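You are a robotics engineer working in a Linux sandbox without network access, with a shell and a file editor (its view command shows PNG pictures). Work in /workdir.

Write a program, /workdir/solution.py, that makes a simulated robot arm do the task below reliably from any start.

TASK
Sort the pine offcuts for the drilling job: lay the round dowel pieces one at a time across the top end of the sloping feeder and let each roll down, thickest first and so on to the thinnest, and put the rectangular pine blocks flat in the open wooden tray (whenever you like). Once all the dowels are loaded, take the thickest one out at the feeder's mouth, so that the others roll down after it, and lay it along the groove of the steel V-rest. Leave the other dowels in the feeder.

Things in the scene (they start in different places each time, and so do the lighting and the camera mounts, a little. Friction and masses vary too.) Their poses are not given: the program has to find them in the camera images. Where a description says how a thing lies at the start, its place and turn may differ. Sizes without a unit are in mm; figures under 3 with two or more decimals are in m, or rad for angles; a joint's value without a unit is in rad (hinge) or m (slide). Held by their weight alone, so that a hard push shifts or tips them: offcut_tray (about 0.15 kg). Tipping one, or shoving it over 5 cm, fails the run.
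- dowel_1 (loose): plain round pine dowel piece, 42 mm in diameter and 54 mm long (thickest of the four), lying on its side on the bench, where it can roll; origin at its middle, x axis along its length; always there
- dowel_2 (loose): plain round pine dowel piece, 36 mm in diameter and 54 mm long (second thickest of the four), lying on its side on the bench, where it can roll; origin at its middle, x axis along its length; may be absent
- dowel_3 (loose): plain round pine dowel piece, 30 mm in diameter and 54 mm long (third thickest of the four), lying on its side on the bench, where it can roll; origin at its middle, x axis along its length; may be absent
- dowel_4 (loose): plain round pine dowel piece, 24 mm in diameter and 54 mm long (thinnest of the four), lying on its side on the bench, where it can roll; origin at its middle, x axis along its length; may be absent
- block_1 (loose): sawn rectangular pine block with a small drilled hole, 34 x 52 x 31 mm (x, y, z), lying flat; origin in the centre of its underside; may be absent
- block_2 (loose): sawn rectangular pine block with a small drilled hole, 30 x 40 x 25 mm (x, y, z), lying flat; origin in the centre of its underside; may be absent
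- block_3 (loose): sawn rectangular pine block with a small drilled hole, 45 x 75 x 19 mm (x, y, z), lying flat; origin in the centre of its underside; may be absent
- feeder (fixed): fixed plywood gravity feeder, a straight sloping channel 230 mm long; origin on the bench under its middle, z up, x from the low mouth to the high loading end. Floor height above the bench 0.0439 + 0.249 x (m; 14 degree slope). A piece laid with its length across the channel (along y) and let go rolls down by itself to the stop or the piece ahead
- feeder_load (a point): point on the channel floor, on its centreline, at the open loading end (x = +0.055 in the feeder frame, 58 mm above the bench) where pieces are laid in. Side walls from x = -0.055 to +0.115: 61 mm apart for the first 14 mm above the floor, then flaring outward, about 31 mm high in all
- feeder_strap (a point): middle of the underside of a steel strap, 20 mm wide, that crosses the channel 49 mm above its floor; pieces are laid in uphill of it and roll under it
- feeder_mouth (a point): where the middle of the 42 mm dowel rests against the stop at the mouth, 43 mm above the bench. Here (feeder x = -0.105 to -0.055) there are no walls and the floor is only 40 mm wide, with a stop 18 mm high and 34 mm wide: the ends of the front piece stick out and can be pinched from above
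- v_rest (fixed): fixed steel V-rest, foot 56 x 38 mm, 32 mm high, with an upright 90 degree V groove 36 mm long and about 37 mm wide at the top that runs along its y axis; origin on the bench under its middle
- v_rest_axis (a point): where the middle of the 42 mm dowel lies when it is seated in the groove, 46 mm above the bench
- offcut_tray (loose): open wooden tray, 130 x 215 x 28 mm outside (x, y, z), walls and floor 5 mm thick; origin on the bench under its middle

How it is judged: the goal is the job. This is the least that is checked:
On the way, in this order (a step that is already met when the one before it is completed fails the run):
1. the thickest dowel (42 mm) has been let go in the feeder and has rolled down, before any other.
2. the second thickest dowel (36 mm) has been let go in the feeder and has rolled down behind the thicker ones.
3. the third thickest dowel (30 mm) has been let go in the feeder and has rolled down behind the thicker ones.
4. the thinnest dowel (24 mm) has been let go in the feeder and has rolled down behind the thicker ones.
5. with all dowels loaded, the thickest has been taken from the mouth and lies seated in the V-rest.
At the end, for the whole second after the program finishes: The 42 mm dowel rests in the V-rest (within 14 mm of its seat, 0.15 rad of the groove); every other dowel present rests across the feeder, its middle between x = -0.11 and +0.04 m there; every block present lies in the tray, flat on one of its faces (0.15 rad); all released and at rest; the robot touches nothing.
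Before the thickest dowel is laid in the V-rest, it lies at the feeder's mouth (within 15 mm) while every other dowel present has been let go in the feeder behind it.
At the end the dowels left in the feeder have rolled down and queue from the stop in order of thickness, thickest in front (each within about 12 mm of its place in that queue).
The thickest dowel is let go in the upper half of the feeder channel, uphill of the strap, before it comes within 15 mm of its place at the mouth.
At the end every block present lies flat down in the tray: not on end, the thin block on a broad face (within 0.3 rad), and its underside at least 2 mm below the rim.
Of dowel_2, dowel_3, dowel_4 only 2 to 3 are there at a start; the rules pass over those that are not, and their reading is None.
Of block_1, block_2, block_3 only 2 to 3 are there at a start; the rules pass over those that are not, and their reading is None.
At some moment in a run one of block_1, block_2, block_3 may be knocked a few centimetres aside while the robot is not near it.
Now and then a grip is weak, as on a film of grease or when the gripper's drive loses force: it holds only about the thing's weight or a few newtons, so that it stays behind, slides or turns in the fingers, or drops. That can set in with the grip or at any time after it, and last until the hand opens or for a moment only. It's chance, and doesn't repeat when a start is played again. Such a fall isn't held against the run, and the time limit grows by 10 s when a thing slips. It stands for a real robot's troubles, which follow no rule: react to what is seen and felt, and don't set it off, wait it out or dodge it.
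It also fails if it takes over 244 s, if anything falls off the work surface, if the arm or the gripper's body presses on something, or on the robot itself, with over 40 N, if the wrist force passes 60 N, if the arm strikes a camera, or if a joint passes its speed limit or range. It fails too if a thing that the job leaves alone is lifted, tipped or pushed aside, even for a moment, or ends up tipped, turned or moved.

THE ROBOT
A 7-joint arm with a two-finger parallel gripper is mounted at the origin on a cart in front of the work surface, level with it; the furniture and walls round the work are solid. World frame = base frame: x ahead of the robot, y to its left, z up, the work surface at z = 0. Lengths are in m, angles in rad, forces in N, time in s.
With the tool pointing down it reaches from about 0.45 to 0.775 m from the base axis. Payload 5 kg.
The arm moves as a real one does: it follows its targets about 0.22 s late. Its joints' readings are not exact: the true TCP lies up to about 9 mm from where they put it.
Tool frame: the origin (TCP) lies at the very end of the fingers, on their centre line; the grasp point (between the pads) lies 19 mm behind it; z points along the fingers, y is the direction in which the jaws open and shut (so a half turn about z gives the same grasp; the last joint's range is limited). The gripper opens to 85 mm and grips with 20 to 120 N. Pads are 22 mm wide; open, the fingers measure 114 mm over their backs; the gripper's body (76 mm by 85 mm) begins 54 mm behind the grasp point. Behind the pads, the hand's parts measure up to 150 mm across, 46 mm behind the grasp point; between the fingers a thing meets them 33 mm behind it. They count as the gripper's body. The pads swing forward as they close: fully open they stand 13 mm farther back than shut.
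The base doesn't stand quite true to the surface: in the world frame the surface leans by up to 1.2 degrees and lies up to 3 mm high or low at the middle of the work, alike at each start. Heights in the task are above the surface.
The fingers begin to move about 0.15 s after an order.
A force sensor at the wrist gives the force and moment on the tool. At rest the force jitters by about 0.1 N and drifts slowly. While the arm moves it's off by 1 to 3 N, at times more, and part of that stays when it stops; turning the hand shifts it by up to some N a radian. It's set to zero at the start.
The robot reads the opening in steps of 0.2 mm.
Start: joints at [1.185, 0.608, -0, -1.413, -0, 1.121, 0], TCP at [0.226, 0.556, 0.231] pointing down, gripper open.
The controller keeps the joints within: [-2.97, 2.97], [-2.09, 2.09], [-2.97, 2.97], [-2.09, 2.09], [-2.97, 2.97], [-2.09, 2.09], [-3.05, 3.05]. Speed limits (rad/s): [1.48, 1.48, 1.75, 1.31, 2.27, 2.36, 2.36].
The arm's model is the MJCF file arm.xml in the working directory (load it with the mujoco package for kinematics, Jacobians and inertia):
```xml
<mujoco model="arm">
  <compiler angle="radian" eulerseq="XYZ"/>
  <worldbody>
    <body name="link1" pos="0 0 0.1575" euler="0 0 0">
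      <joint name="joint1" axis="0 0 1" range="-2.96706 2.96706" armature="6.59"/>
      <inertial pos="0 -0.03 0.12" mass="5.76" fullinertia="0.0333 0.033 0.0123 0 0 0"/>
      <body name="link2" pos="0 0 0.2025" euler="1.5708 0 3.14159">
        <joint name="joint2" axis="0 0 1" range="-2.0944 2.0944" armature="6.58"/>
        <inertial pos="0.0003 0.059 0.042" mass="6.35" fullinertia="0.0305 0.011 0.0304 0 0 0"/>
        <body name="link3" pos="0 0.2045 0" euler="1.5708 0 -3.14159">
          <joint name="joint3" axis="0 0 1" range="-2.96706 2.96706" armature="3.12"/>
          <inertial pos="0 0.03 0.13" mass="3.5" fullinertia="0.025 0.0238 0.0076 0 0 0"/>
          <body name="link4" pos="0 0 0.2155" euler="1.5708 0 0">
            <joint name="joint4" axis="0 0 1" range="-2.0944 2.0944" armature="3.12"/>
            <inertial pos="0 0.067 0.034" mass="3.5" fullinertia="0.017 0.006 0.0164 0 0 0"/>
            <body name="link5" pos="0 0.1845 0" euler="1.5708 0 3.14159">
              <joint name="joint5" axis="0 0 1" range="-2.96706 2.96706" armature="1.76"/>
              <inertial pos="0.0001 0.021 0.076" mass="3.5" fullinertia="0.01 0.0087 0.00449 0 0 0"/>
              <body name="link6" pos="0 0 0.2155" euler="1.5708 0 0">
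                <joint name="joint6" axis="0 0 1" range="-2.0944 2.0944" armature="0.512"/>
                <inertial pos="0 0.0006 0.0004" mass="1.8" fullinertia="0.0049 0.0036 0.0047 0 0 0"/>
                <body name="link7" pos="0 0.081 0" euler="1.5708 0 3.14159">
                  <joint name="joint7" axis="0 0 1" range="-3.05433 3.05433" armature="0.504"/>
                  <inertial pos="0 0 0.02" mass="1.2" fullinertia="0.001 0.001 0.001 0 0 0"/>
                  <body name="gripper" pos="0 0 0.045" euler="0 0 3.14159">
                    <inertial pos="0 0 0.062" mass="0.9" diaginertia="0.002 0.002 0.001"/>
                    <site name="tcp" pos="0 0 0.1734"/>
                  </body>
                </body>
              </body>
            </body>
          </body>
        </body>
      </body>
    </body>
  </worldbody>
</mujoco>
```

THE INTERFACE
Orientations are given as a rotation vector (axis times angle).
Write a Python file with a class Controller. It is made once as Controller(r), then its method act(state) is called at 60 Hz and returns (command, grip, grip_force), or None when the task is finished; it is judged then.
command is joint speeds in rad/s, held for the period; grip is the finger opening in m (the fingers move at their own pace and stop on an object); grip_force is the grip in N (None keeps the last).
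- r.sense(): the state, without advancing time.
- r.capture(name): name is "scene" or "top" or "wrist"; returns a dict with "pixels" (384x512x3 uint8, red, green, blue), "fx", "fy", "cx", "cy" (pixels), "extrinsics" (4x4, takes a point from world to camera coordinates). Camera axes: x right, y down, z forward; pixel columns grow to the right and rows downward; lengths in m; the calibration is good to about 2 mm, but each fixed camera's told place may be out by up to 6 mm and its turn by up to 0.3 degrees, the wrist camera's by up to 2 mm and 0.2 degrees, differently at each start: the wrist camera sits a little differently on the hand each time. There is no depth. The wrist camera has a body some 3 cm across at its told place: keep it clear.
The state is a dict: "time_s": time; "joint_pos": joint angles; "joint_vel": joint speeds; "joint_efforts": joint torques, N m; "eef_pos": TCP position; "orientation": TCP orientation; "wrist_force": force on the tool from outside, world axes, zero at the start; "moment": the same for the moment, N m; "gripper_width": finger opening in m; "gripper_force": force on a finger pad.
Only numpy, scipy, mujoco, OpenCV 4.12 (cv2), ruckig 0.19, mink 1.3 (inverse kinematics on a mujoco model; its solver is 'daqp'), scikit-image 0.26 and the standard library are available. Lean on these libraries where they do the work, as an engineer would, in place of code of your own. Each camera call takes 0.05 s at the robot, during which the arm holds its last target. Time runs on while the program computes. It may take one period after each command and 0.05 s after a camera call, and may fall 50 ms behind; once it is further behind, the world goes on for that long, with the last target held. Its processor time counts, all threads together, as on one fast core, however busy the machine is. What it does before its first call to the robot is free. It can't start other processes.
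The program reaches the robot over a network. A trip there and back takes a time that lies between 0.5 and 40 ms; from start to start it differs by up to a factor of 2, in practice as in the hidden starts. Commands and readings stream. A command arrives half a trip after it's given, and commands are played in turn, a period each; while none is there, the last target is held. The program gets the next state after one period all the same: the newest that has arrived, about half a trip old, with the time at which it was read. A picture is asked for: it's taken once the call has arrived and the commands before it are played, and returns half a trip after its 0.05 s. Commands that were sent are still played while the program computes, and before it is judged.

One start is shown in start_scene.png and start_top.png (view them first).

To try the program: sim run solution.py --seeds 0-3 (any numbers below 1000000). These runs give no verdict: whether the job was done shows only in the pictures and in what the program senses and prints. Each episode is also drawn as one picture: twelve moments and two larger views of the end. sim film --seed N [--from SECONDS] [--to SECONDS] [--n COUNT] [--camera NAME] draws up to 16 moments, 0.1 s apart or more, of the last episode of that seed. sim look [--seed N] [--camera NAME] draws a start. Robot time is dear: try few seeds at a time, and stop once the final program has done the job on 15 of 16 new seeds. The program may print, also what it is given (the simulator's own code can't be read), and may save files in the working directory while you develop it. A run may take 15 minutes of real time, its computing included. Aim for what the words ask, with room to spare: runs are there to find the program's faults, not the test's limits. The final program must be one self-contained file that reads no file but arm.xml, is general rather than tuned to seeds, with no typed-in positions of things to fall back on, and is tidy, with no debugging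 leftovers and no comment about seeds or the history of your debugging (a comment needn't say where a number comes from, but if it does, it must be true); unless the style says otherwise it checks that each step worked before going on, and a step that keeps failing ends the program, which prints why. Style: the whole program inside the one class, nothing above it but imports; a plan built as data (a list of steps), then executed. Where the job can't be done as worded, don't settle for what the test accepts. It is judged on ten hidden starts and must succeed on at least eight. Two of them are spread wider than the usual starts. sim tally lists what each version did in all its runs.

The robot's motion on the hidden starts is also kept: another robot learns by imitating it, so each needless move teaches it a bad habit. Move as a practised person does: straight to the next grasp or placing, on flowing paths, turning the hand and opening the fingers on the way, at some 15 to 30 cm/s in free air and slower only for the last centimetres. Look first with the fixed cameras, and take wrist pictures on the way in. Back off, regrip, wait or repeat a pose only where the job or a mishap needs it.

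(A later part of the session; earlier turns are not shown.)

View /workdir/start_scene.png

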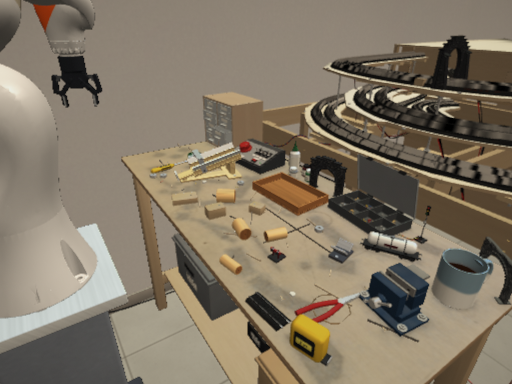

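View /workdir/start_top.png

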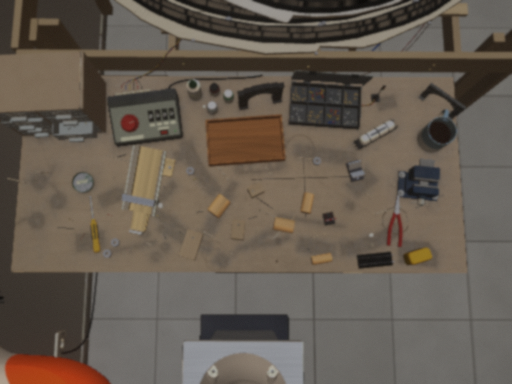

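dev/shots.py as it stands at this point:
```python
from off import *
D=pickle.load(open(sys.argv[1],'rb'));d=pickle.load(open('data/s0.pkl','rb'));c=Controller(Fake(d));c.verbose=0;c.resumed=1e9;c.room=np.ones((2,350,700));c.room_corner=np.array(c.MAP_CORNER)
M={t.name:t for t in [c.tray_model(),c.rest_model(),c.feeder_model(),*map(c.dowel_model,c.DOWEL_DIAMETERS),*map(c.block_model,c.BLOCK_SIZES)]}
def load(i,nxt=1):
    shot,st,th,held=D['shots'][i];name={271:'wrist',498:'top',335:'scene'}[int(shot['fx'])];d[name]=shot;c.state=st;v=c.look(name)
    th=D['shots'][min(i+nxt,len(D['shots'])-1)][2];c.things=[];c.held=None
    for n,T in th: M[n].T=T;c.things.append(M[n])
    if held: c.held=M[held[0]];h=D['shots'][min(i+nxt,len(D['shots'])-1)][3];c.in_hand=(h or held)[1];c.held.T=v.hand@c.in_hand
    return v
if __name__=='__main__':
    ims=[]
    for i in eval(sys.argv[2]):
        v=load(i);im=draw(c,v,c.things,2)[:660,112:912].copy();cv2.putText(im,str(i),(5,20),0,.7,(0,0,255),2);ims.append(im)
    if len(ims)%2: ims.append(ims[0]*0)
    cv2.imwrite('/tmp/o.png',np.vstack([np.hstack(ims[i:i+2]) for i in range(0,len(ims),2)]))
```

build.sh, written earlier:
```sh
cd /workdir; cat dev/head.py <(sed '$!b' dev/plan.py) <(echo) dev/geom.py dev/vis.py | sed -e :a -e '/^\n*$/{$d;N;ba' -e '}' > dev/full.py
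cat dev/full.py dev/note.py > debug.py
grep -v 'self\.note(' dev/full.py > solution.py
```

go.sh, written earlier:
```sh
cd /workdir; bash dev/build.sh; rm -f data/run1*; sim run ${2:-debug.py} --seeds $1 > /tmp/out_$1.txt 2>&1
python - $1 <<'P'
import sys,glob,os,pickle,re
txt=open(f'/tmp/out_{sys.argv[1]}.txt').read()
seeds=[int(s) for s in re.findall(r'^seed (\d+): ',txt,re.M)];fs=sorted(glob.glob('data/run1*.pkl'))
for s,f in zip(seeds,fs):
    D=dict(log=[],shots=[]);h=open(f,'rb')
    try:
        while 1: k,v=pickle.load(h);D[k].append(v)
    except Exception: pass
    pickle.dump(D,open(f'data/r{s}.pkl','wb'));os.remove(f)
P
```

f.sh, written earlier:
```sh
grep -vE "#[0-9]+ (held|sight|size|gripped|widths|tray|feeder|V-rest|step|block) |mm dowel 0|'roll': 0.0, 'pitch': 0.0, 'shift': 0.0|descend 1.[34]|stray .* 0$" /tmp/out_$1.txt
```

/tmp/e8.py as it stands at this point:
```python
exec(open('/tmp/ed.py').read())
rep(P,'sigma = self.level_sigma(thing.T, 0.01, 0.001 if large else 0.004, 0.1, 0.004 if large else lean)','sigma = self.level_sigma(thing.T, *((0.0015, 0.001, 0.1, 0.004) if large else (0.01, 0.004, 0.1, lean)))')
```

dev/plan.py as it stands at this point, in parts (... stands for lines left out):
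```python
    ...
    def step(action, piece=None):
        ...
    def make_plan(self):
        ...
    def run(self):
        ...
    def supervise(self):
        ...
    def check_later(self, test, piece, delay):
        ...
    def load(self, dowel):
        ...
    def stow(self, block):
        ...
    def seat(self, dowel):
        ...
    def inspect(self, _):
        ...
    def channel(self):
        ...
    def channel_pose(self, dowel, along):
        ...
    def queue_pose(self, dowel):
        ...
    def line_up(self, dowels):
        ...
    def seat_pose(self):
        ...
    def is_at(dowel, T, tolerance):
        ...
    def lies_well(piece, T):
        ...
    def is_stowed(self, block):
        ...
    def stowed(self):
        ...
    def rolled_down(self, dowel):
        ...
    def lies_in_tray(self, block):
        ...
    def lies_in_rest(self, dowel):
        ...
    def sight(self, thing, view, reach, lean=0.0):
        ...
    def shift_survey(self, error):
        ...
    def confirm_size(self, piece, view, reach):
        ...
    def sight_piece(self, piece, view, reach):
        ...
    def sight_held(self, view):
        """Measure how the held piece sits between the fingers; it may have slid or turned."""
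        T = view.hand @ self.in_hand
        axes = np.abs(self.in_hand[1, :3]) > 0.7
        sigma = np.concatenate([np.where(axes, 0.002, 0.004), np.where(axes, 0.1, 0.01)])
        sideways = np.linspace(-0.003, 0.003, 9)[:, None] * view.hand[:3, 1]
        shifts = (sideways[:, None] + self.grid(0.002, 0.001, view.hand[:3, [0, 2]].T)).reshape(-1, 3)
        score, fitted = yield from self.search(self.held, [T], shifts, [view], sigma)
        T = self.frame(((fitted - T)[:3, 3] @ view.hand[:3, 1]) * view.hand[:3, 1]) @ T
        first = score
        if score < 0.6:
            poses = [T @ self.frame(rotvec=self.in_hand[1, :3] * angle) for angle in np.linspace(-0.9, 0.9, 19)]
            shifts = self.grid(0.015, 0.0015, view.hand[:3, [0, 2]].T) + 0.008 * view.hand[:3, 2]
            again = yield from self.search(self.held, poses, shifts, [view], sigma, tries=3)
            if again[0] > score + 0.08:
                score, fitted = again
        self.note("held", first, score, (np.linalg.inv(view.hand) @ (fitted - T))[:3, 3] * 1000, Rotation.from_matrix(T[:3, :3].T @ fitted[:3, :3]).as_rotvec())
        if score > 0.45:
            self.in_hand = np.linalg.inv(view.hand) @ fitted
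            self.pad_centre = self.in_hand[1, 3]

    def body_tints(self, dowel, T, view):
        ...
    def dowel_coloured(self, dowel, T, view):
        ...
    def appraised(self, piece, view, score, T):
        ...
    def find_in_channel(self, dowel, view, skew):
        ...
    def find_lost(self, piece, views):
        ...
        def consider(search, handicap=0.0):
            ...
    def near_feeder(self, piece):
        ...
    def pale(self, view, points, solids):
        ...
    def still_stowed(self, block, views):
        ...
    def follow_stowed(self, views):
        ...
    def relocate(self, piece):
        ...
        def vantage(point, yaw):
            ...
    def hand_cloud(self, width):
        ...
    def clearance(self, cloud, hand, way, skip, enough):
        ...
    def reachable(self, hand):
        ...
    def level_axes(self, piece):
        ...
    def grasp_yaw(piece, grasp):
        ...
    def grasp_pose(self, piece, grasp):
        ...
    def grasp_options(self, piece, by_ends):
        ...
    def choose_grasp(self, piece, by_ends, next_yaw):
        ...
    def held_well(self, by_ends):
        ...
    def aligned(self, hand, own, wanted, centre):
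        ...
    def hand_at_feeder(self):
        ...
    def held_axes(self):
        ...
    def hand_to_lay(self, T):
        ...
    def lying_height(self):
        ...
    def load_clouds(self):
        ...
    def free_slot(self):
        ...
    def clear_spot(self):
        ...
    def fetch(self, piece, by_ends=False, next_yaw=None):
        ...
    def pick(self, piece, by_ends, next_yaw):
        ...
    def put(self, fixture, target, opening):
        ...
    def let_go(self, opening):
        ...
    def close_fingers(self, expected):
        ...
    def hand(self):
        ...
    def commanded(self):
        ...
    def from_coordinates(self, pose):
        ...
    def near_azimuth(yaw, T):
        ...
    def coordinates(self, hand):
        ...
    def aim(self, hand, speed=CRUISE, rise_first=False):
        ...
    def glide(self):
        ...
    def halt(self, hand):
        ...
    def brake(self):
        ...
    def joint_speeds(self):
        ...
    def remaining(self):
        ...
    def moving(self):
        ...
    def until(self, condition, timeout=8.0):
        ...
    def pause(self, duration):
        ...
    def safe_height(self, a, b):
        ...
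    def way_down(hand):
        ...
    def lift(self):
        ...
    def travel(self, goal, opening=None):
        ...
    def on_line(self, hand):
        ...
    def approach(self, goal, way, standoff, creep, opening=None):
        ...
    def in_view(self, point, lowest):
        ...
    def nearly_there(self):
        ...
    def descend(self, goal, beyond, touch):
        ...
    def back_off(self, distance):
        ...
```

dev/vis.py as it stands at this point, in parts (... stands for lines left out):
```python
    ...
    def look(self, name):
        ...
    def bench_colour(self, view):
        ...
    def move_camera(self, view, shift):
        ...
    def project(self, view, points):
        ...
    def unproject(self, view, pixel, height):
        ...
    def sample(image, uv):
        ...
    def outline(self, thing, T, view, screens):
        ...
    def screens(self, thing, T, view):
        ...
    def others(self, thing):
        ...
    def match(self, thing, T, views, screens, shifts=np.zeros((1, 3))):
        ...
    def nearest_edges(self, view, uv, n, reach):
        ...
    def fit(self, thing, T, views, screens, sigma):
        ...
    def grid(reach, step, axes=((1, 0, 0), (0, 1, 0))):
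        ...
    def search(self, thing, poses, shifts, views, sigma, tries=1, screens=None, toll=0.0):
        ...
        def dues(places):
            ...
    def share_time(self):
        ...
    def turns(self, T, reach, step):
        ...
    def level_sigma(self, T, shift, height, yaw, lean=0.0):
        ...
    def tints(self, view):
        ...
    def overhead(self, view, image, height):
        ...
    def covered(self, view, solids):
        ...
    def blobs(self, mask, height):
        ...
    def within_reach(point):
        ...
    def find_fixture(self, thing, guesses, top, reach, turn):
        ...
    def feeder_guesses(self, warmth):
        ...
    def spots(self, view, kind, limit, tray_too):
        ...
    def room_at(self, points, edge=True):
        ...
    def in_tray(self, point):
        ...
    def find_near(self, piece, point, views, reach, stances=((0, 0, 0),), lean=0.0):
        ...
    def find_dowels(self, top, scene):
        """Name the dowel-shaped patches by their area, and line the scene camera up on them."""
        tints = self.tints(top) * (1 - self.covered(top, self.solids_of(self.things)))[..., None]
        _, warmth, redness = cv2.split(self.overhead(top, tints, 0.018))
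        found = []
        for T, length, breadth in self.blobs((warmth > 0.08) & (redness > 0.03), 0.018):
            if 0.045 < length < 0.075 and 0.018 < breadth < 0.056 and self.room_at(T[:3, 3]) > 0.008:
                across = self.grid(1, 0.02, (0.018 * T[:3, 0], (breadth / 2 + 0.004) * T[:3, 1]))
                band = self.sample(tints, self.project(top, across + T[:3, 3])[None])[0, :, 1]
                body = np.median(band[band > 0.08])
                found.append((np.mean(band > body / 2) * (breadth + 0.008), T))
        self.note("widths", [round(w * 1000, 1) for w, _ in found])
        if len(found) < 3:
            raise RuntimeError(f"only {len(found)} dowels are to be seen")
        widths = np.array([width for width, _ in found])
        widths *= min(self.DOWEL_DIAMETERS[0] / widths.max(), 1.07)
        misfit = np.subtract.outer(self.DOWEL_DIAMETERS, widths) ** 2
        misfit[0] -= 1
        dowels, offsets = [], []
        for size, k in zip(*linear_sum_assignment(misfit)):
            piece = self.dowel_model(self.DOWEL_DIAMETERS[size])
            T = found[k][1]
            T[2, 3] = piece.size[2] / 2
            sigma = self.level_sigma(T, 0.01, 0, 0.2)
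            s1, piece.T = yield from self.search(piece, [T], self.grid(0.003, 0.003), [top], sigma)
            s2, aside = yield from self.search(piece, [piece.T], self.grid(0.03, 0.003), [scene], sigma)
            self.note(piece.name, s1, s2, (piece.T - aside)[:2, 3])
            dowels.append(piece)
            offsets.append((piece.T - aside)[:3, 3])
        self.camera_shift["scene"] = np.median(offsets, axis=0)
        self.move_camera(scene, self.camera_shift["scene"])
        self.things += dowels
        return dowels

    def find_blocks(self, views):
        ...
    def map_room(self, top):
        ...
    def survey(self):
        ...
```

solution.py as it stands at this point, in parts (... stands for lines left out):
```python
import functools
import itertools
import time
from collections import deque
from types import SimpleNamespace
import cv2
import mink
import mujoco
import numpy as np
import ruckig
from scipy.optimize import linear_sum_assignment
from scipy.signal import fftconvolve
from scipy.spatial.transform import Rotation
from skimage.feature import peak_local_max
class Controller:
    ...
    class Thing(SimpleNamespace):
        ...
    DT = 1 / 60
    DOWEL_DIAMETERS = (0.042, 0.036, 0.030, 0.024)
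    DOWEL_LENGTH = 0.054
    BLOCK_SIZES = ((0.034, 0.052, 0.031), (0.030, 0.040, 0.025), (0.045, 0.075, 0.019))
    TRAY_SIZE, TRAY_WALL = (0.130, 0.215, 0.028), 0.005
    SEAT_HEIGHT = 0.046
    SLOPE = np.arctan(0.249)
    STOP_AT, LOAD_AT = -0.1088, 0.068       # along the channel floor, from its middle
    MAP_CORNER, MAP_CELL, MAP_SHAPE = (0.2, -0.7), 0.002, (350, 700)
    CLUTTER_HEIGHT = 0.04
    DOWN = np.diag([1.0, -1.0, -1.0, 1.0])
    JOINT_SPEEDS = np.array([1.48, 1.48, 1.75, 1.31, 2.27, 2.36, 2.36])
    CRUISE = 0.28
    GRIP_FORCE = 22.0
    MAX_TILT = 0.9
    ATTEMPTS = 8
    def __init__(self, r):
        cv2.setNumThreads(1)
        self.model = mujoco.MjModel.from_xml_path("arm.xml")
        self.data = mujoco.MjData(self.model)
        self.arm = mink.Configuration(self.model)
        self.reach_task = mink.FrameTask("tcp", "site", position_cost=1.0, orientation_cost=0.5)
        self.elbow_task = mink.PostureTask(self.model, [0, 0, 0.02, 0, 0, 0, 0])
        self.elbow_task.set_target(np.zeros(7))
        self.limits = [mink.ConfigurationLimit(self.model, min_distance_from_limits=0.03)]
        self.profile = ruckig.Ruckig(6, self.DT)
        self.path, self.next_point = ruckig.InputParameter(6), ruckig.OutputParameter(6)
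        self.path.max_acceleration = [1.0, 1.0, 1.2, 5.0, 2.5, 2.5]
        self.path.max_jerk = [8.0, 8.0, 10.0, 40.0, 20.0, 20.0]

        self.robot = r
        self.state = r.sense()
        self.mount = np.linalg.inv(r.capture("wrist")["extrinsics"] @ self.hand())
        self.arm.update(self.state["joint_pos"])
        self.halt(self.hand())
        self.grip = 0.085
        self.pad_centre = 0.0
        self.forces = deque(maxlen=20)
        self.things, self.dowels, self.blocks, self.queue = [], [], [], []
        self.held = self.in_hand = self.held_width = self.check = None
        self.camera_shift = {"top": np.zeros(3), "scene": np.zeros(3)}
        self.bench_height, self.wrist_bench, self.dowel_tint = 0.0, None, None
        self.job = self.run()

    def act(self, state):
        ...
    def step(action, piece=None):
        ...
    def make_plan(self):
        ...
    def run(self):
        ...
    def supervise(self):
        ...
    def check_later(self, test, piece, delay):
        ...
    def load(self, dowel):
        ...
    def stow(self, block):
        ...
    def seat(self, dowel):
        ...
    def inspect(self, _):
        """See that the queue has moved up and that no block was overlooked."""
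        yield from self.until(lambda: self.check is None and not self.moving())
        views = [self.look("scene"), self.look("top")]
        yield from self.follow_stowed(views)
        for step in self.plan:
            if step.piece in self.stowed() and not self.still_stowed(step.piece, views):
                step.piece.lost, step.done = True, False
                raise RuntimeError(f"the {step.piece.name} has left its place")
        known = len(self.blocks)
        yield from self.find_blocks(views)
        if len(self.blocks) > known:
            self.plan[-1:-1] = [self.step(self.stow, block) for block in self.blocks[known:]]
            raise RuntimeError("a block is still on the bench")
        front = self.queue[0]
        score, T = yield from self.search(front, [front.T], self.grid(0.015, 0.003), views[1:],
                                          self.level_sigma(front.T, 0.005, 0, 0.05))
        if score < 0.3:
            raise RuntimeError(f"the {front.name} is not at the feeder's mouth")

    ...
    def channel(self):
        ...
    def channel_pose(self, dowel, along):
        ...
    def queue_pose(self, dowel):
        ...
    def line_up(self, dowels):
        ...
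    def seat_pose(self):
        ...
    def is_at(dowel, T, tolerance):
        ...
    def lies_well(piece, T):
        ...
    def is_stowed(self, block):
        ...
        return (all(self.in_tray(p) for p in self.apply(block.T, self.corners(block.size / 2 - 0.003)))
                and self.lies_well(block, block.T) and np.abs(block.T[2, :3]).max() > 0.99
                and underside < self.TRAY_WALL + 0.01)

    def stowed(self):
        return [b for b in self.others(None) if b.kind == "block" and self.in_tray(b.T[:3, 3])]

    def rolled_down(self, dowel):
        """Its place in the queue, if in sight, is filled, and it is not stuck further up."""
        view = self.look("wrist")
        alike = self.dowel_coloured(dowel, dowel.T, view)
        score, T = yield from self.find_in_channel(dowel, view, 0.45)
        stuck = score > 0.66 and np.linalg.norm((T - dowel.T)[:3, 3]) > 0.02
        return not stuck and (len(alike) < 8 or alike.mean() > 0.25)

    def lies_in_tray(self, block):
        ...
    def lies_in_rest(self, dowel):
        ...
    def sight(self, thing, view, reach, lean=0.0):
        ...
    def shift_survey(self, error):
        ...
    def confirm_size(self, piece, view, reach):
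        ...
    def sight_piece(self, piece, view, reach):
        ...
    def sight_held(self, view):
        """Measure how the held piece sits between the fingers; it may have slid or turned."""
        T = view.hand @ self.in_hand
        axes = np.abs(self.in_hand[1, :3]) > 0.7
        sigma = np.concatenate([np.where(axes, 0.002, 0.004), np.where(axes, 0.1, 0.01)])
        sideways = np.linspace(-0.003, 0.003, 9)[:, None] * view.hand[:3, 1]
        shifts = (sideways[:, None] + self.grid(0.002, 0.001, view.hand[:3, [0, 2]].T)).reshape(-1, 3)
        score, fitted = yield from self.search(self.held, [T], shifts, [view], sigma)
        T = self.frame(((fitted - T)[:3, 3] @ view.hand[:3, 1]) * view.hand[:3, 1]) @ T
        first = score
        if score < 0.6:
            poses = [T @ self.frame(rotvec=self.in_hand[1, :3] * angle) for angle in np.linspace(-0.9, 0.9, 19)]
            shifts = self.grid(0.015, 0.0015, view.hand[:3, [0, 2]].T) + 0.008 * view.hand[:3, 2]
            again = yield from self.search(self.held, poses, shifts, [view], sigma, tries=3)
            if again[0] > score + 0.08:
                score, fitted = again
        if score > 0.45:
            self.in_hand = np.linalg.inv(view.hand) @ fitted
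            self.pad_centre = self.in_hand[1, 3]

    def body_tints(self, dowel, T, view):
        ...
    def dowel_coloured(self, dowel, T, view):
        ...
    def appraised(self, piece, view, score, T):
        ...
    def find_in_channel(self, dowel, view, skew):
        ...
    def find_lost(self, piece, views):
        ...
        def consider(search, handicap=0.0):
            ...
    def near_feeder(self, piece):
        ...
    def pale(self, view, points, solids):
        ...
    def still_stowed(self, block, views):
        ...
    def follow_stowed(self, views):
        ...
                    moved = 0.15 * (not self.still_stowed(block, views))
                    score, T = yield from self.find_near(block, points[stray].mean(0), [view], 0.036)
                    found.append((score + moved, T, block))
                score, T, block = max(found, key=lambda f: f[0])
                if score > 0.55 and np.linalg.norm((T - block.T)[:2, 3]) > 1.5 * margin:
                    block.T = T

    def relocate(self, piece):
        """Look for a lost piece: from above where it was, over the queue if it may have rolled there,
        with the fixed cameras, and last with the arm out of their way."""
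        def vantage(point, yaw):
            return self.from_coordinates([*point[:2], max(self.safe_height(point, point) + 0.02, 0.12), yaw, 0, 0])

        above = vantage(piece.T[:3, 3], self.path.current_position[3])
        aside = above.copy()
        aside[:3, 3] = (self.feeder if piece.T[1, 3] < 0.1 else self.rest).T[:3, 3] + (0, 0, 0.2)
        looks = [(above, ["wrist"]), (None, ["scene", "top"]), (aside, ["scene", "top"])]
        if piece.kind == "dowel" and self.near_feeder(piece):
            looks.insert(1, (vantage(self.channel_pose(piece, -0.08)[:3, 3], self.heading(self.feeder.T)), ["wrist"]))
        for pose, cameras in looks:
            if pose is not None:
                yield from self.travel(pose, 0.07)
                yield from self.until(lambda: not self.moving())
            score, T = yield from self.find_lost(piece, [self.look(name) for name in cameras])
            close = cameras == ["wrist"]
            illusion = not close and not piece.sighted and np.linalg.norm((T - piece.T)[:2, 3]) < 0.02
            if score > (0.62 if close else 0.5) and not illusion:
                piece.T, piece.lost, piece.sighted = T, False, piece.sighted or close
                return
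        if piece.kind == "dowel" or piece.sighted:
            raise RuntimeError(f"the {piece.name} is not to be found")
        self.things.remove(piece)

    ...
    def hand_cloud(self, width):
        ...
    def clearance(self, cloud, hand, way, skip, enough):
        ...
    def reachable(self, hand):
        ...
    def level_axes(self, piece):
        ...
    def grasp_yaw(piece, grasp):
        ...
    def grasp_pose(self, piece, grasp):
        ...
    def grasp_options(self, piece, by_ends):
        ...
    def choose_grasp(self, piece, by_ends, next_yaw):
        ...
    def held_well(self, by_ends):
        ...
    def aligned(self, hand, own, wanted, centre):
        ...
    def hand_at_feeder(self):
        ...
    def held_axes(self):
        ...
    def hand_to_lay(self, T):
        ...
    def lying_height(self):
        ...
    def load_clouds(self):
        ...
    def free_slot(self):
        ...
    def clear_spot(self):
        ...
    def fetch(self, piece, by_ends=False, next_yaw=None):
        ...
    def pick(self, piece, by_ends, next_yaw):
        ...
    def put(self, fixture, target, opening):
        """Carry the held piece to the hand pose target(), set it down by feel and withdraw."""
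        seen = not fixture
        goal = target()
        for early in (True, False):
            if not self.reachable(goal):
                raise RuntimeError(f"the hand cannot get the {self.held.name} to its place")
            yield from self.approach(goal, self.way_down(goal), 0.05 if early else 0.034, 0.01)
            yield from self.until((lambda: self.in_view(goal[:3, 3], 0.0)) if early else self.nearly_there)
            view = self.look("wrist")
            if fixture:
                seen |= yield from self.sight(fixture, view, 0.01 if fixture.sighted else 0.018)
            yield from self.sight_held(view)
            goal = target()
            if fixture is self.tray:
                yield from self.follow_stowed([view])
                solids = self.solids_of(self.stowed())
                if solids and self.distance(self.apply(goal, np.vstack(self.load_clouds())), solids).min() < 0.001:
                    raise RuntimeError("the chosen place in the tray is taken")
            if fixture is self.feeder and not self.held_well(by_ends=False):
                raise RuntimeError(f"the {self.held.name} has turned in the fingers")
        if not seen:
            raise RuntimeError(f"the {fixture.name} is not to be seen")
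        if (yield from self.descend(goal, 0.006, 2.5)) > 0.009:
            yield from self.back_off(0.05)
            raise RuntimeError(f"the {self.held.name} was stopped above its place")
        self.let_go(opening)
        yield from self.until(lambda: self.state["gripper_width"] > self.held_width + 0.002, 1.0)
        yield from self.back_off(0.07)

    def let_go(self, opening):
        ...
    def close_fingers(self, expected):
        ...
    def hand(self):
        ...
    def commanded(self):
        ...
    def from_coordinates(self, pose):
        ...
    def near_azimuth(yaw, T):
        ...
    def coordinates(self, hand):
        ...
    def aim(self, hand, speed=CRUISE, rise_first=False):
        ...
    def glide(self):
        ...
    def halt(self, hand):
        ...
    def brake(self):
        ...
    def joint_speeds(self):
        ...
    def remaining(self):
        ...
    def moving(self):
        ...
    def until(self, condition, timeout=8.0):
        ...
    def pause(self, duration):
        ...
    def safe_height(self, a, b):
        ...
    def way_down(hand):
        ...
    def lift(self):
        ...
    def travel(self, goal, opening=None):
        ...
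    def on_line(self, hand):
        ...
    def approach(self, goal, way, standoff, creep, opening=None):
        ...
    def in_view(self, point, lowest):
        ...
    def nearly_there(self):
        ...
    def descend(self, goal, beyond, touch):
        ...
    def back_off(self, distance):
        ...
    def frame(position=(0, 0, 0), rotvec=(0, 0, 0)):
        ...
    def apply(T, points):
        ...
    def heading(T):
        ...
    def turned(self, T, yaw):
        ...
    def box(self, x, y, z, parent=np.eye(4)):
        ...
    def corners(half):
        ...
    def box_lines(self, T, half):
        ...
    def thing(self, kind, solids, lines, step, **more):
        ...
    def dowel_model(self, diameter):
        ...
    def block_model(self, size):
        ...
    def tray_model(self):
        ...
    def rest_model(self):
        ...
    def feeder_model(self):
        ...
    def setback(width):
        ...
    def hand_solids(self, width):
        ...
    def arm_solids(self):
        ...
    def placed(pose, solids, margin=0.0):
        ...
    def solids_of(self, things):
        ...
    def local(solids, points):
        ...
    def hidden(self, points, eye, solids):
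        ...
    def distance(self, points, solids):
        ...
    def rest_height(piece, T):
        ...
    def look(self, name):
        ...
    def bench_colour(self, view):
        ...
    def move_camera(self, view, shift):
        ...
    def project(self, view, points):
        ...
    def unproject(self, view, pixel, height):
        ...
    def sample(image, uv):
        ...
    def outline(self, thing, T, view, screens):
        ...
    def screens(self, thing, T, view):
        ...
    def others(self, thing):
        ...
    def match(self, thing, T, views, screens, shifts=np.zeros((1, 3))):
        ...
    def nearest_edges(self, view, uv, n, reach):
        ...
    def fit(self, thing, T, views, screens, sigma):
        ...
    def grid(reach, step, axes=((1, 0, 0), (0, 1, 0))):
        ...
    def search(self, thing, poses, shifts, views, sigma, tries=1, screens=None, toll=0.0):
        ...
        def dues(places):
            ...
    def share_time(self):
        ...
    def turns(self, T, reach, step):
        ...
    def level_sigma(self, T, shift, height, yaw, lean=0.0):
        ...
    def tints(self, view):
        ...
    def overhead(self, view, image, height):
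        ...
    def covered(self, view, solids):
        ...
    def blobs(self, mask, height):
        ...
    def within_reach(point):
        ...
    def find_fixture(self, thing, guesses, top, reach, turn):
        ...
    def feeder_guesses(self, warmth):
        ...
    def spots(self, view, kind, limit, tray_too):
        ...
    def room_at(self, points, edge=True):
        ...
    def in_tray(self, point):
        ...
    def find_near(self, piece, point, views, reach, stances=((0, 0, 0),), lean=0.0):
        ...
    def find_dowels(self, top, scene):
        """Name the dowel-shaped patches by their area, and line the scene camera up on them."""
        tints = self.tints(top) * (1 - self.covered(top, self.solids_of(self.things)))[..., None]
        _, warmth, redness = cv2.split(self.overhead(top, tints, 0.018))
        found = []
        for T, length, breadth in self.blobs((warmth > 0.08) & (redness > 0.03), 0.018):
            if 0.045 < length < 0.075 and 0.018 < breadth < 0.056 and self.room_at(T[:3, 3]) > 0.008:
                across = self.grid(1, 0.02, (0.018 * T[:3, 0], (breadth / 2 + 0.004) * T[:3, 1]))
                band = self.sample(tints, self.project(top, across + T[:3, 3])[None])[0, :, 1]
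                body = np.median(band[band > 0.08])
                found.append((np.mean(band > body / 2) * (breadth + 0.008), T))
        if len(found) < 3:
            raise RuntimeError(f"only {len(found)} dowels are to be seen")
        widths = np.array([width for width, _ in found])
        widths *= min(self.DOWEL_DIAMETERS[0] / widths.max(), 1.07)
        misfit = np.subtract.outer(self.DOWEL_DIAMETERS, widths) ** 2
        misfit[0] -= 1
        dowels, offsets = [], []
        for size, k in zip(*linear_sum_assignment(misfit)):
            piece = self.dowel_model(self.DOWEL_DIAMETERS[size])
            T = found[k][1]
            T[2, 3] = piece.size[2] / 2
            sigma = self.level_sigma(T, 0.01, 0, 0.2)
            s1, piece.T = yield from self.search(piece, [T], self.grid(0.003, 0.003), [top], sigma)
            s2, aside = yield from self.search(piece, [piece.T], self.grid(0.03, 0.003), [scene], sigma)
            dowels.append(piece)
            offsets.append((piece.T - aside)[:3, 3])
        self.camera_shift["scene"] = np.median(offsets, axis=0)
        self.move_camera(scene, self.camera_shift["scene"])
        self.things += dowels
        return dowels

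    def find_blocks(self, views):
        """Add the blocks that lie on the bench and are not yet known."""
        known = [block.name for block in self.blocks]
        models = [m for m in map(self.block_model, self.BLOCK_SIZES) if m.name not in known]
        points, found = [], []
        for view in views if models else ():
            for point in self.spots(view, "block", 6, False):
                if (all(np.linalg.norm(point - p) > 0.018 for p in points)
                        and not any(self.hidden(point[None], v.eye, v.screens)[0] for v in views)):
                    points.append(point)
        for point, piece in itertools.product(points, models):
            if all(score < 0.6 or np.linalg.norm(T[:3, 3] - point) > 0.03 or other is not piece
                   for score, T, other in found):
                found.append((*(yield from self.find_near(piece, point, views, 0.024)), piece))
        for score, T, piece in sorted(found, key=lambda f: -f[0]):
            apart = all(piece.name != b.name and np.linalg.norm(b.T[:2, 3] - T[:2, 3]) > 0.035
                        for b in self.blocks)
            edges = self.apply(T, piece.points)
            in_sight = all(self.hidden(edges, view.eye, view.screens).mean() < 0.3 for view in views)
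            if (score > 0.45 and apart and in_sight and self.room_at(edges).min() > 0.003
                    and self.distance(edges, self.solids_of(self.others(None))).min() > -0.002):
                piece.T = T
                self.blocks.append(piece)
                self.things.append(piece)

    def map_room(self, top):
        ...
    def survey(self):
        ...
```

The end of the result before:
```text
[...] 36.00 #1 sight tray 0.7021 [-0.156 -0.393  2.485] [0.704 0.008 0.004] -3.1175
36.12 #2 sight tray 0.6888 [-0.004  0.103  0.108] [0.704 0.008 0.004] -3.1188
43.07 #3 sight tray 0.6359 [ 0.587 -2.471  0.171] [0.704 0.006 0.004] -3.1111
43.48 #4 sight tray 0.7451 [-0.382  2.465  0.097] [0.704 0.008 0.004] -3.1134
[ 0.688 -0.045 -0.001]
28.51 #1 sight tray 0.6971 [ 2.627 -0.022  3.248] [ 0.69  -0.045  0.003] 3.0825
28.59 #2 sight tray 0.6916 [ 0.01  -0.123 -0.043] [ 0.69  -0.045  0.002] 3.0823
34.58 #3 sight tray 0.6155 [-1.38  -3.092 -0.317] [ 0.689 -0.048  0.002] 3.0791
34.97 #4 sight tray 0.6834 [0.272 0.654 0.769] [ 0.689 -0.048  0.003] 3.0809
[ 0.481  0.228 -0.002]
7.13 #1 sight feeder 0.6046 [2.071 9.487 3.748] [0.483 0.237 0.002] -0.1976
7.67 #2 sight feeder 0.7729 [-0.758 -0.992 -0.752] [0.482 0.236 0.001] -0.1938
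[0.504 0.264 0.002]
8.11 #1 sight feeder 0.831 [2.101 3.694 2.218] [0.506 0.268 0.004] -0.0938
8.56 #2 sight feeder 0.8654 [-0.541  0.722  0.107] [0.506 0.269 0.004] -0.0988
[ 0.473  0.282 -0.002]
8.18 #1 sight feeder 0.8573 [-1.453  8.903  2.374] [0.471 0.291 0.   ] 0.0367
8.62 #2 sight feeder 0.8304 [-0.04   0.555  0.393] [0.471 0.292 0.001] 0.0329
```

```bash
cd /workdir && cat > /tmp/e10.py <<'E'
exec(open('/tmp/ed.py').read())
rep(P,'''    def relocate(self, piece):''','''    def follow_loose(self, views):
        """Find anew, with the fixed cameras, any block that has been knocked aside on the bench."""
        for block in [b for b in self.others(None) if b.kind == "block" and b not in self.stowed()]:
            edges = self.apply(block.T, block.points)
            clear = [view for view in views if self.hidden(edges, view.eye, view.screens).mean() < 0.2]
            if not clear:
                continue
            still, _ = yield from self.search(block, [block.T], self.grid(0.006, 0.003), clear,
                                              self.level_sigma(block.T, 0.005, 0.001, 0.1))
            self.note("still", block.name, len(clear), still)
            if still > 0.35:
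                continue
            points = [p for view in clear for p in self.spots(view, "block", 4, False)
                      if np.linalg.norm(p - block.T[:3, 3]) < 0.13]
            found = [(still + 0.2, block.T), (0.45, block.T)]
            for point, reach in [(block.T[:3, 3], 0.03)] + [(p, 0.024) for p in points]:
                score, T = yield from self.find_near(block, point, clear, reach)
                if self.has_room(block, T):
                    found.append((score, T))
                if score > 0.55:
                    break
            _, block.T = max(found, key=lambda f: f[0])
            self.note("knocked", [round(f[0], 2) for f in found], block.T)

    def relocate(self, piece):''')
rep(V,'''            if (score > 0.45 and apart and in_sight and self.room_at(edges).min() > 0.003
                    and self.distance(edges, self.solids_of(self.others(None))).min() > -0.002):
''','''            if score > 0.45 and apart and in_sight and self.has_room(piece, T):
''')
rep(V,'''    def find_blocks(''','''    def has_room(self, block, T):
        """Whether a block could lie at T, clear of the clutter and the other things."""
        edges = self.apply(T, block.points)
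        return self.room_at(edges).min() > 0 and self.distance(edges, self.solids_of(self.others(block))).min() > -0.002

    def find_blocks(''')
rep(V,'self.room_at(edges).min() > 0 and self.distance(edges, self.solids_of(self.others(block))).min() > -0.002','''(self.room_at(edges).min() > 0.003
                and self.distance(edges, self.solids_of(self.others(block))).min() > -0.002)''')
rep(P,'''        yield from self.until(lambda: self.state["gripper_width"] > self.held_width + 0.002, 1.0)
        yield from self.back_off(0.07)
''','''        yield
        views = [self.look("scene"), self.look("top")] if self.loose_blocks() else []
        yield from self.until(lambda: self.state["gripper_width"] > self.held_width + 0.002, 1.0)
        yield from self.back_off(0.07)
        yield from self.follow_loose(views)
''')
rep(P,'for block in [b for b in self.others(None) if b.kind == "block" and b not in self.stowed()]:','for block in self.loose_blocks():')
rep(P,'''    def rolled_down''','''    def loose_blocks(self):
        return [b for b in self.others(None) if b.kind == "block" and not self.in_tray(b.T[:3, 3])]

    def rolled_down''')
E
python /tmp/e10.py; bash dev/build.sh; cat > dev/fl.py <<'E'
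from shots import *
S=D['shots'];c.state=S[0][1];d['top']=S[0][0];d['scene']=S[1][0];run(c.survey());c.verbose=1
for t in c.things: M[t.name]=t
for i in range(2,len(S)-1):
    if int(S[i][0]['fx'])==335 and int(S[i+1][0]['fx'])==498:
        c.state=S[i][1];d['scene']=S[i][0];d['top']=S[i+1][0];T=dict(S[i][2])
        for t in c.things:
            if t.kind=='dowel' or t.kind=='block' and (c.in_tray(T[t.name][:3,3]) or S[i][3] and S[i][3][0]==t.name): t.lost=True
        t0=time.process_time();run(c.follow_loose([c.look('scene'),c.look('top')]));print('   ',i,round(time.process_time()-t0,3),[(n,T[:2,3]) for n,T in S[min(i+9,len(S)-1)][2] if 'block' in n])
E
export OMP_NUM_THREADS=1 OPENBLAS_NUM_THREADS=1; for s in 4 5 6 7 11 12 13; do echo == $s; python dev/fl.py data/r$s.pkl 2>&1| cut -c1-200| head -12; done
```

```text
== 4
    24 0.022 [('52 mm block', array([ 0.672, -0.069])), ('40 mm block', array([ 0.673, -0.009]))]
    34 0.019 [('52 mm block', array([ 0.672, -0.069])), ('40 mm block', array([ 0.673, -0.009]))]
== 5
32.31 #3 still 40 mm block 2 0.5971
    24 0.024 [('75 mm block', array([0.67 , 0.023])), ('52 mm block', array([ 0.654, -0.056])), ('40 mm block', array([ 0.539, -0.1  ]))]
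    31 0.017 [('75 mm block', array([0.67 , 0.023])), ('52 mm block', array([ 0.654, -0.056])), ('40 mm block', array([ 0.539, -0.1  ]))]
    33 0.018 [('75 mm block', array([0.67 , 0.023])), ('52 mm block', array([ 0.654, -0.056])), ('40 mm block', array([ 0.539, -0.1  ]))]
    35 0.018 [('75 mm block', array([0.67 , 0.023])), ('52 mm block', array([ 0.654, -0.056])), ('40 mm block', array([ 0.539, -0.1  ]))]
    37 0.017 [('75 mm block', array([0.67 , 0.023])), ('52 mm block', array([ 0.654, -0.056])), ('40 mm block', array([ 0.539, -0.1  ]))]
    39 0.017 [('75 mm block', array([0.67 , 0.023])), ('52 mm block', array([ 0.654, -0.056])), ('40 mm block', array([ 0.539, -0.1  ]))]
    41 0.017 [('75 mm block', array([0.67 , 0.023])), ('52 mm block', array([ 0.654, -0.056])), ('40 mm block', array([ 0.539, -0.1  ]))]
    43 0.018 [('75 mm block', array([0.67 , 0.023])), ('52 mm block', array([ 0.654, -0.056])), ('40 mm block', array([ 0.539, -0.1  ]))]
    45 0.018 [('75 mm block', array([0.67 , 0.023])), ('52 mm block', array([ 0.654, -0.056])), ('40 mm block', array([ 0.539, -0.1  ]))]
== 6
    29 0.019 [('52 mm block', array([0.702, 0.081])), ('40 mm block', array([0.691, 0.033]))]
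    39 0.019 [('52 mm block', array([0.702, 0.081])), ('40 mm block', array([0.691, 0.033]))]
== 7
33.47 #3 still 40 mm block 1 0.1853
33.47 #3 knocked [0.39, 0.45, 0.36, 0.63] [ 0.524 -0.247  0.012]
    24 0.107 [('75 mm block', array([ 0.691, -0.072])), ('52 mm block', array([ 0.668, -0.006])), ('40 mm block', array([ 0.53 , -0.247]))]
    31 0.018 [('75 mm block', array([ 0.691, -0.072])), ('52 mm block', array([ 0.668, -0.006])), ('40 mm block', array([ 0.531, -0.246]))]
    33 0.019 [('75 mm block', array([ 0.691, -0.072])), ('52 mm block', array([ 0.668, -0.006])), ('40 mm block', array([ 0.531, -0.246]))]
    35 0.018 [('75 mm block', array([ 0.691, -0.072])), ('52 mm block', array([ 0.668, -0.006])), ('40 mm block', array([ 0.531, -0.246]))]
    40 0.018 [('75 mm block', array([ 0.691, -0.072])), ('52 mm block', array([ 0.668, -0.006])), ('40 mm block', array([ 0.531, -0.246]))]
    42 0.018 [('75 mm block', array([ 0.691, -0.072])), ('52 mm block', array([ 0.668, -0.006])), ('40 mm block', array([ 0.531, -0.246]))]
    44 0.019 [('75 mm block', array([ 0.691, -0.072])), ('52 mm block', array([ 0.668, -0.006])), ('40 mm block', array([ 0.531, -0.246]))]
    46 0.017 [('75 mm block', array([ 0.691, -0.072])), ('52 mm block', array([ 0.668, -0.006])), ('40 mm block', array([ 0.531, -0.246]))]
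    48 0.017 [('75 mm block', array([ 0.691, -0.072])), ('52 mm block', array([ 0.668, -0.006])), ('40 mm block', array([ 0.531, -0.246]))]
== 11
33.12 #3 still 40 mm block 1 0.1577
33.12 #3 knocked [0.36, 0.45, 0.38, 0.59] [ 0.563 -0.073  0.012]
    25 0.085 [('52 mm block', array([ 0.679, -0.081])), ('40 mm block', array([ 0.742, -0.094]))]
    29 0.017 [('52 mm block', array([ 0.679, -0.081])), ('40 mm block', array([ 0.742, -0.094]))]
    43 0.018 [('52 mm block', array([ 0.679, -0.081])), ('40 mm block', array([ 0.742, -0.094]))]
== 12
45.10 #3 still 40 mm block 1 0.6215
45.10 #3 still 52 mm block 1 0.2531
45.10 #3 knocked [0.45, 0.45, 0.37, 0.58] [0.567 0.17  0.015]
    31 0.098 [('75 mm block', array([0.567, 0.029])), ('40 mm block', array([0.414, 0.141])), ('52 mm block', array([0.507, 0.161]))]
== 13
50.41 #3 still 52 mm block 1 0.248
50.41 #3 knocked [0.45, 0.45, 0.33, 0.66] [0.513 0.12  0.015]
50.41 #3 still 40 mm block 2 0.702
    35 0.095 [('52 mm block', array([0.633, 0.054])), ('40 mm block', array([ 0.407, -0.254]))]
    47 0.018 [('52 mm block', array([0.633, 0.055])), ('40 mm block', array([0.677, 0.047]))]
    52 0.017 [('52 mm block', array([0.633, 0.055])), ('40 mm block', array([0.678, 0.046]))]
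    69 0.017 [('52 mm block', array([0.633, 0.055])), ('40 mm block', array([0.678, 0.046]))]
```

```bash
cd /workdir && cat > /tmp/e11.py <<'E'
exec(open('/tmp/ed.py').read())
rep(P,'        first = score\n','')
rep(P,'self.note("held", first, score,','self.note("held", score,')
rep(V,'s1, piece.T = yield','_, piece.T = yield')
rep(V,'s2, aside = yield','_, aside = yield')
rep(V,'self.note(piece.name, s1, s2, (piece.T - aside)[:2, 3])','self.note(piece.name, 0, (piece.T - aside)[:2, 3])')
rep(P,'''        score, T = yield from self.search(front, [front.T], self.grid(0.015, 0.003), views[1:],
                                          self.level_sigma(front.T, 0.005, 0, 0.05))
        self.note("front", score, (T - front.T)[:3, 3])
''','''        score, _ = yield from self.search(front, [front.T], self.grid(0.015, 0.003), views[1:],
                                          self.level_sigma(front.T, 0.005, 0, 0.05))
        self.note("front", score, (_ - front.T)[:3, 3])
''')
rep(H,'''        self.things, self.dowels, self.blocks, self.queue = [], [], [], []
''','''        self.things, self.dowels, self.blocks, self.queue, self.plan = [], [], [], [], []
        self.tray = self.feeder = self.rest = self.room = self.room_corner = None
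''')
rep(H,'''        self.job = self.run()''','''        self.resumed = time.process_time()
        self.job = self.run()''')
E
python /tmp/e11.py; bash dev/go.sh 14-17; bash dev/f.sh 14-17 | grep -v " still "; awk 'length>120' solution.py
```

```text
seed 14: ran (56.22 s, 1.38 s of it while the program computed)
  peaks (forces smoothed over 0.04 s; joint_speed as a share of its limit): {'wrist_N': 22.01, 'joint_speed': 0.74}
  printed:
    9.00 #5 descend -0.7544 5.6849
    10.30 #8 rolled 0.8848 [-0.001 -0.    -0.001] 25 25
    17.43 #12 descend 0.3285 4.7572
    18.73 #15 rolled 0.8179 [-0.001 -0.001  0.001] 25 25
    23.64 #19 descend 0.1731 2.81
    24.94 #22 rolled 0.7768 [-0.001 -0.001 -0.   ] 20 20
    30.02 #26 descend -0.3679 5.0744
    31.32 #29 rolled 0.8461 [-0.002 -0.001 -0.   ] 25 25
    37.13 #33 descend -1.3823 4.567
    42.80 #41 stray wrist 13
    42.90 #41 followed 75 mm block 0.8426 [0.681 0.042 0.016]
    43.31 #42 stray wrist 12
    43.41 #42 followed 75 mm block 0.7897 [0.665 0.044 0.016]
    44.84 #42 descend -1.6896 10.2733
    54.59 #50 front 0.6566 [-0.004 -0.008  0.   ]
    Done
seed 15: ran (55.4 s, 1.18 s of it while the program computed)
  peaks (forces smoothed over 0.04 s; joint_speed as a share of its limit): {'wrist_N': 29.01, 'joint_speed': 0.75}
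  printed:
    8.47 #5 descend 0.1932 7.05
    9.99 #8 rolled 0.5681 [ 0.173 -0.037  0.046] 19 17
    16.27 #12 descend 1.2738 8.9758
    17.71 #15 rolled 0.4889 [ 0.131 -0.03   0.036] 15 10
    22.27 #19 descend 0.7223 3.5487
    23.66 #22 rolled 0.5762 [-0.001 -0.001 -0.001] 25 25
    25.48 #23 wide 0.4997 [0.402 0.026 0.036]
    25.5 s, stow: the 75 mm block is not where it was
    26.49 #24 relocate ['wrist'] 0.8018 [ 0.428 -0.262  0.009] [-0. -0.  1.]
    31.59 #28 descend 2.4752 11.7046
    35.01 #35 stray top 37
    35.16 #35 followed 75 mm block 0.888 [ 0.718 -0.07   0.016]
    38.08 #37 descend 0.4556 5.0955
    44.28 #46 descend 3.522 7.4166
    52.90 #51 descend 2.6159 5.5586
    54.00 #54 stray top 7
    54.00 #54 front 0.5724 [-0.    -0.012 -0.   ]
    Done
seed 16: ran (48.55 s, 1.32 s of it while the program computed)
  peaks (forces smoothed over 0.04 s; joint_speed as a share of its limit): {'wrist_N': 28.92, 'joint_speed': 0.74}
  printed:
    9.97 #5 descend 0.1397 11.3607
    11.27 #8 rolled 0.8739 [-0.001 -0.001 -0.   ] 25 20
    17.48 #12 descend 0.3276 14.2008
    18.78 #15 rolled 0.7915 [ 0.    -0.001  0.   ] 10 10
    20.68 #17 descend 1.2951 0.2032
    24.25 #19 descend 0.005 4.4397
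    25.54 #22 rolled 0.766 [-0.001 -0.001  0.   ] 20 20
    31.01 #26 descend -0.6846 3.6213
    37.38 #35 descend -1.2531 7.3208
    45.83 #40 descend 2.0916 2.9844
    46.92 #43 front 0.5832 [-0.001 -0.009 -0.   ]
    Done
seed 17: ran (51.48 s, 0.95 s of it while the program computed)
  peaks (forces smoothed over 0.04 s; joint_speed as a share of its limit): {'wrist_N': 22.52, 'joint_speed': 0.74}
  printed:
    8.63 #5 descend -0.1975 6.2699
    9.93 #8 rolled 0.84 [-0.    -0.002 -0.   ] 25 20
    17.04 #12 descend -0.2306 4.7524
    18.34 #15 rolled 0.7017 [-0.003  0.    -0.   ] 25 22
    23.91 #19 descend 0.0019 3.6441
    25.21 #22 rolled 0.7834 [-0.002 -0.    -0.   ] 20 17
    32.03 #26 descend -0.7246 6.6971
    39.83 #35 descend -2.9253 9.6381
    48.76 #40 descend 1.02 2.5235
    49.86 #43 front 0.5034 [ 0.001 -0.009  0.   ]
    Done
seed 14 drawn, picture: /workdir/pics/film_39_14.png
seed 15 drawn, picture: /workdir/pics/film_39_15.png
seed 16 drawn, picture: /workdir/pics/film_39_16.png
seed 17 drawn, picture: /workdir/pics/film_39_17.png
4 run
        return np.abs((self.path.target_position - self.coordinates(self.hand())) * (1, 1, 1, .1, .1, .1)).max() > 0.0015
```

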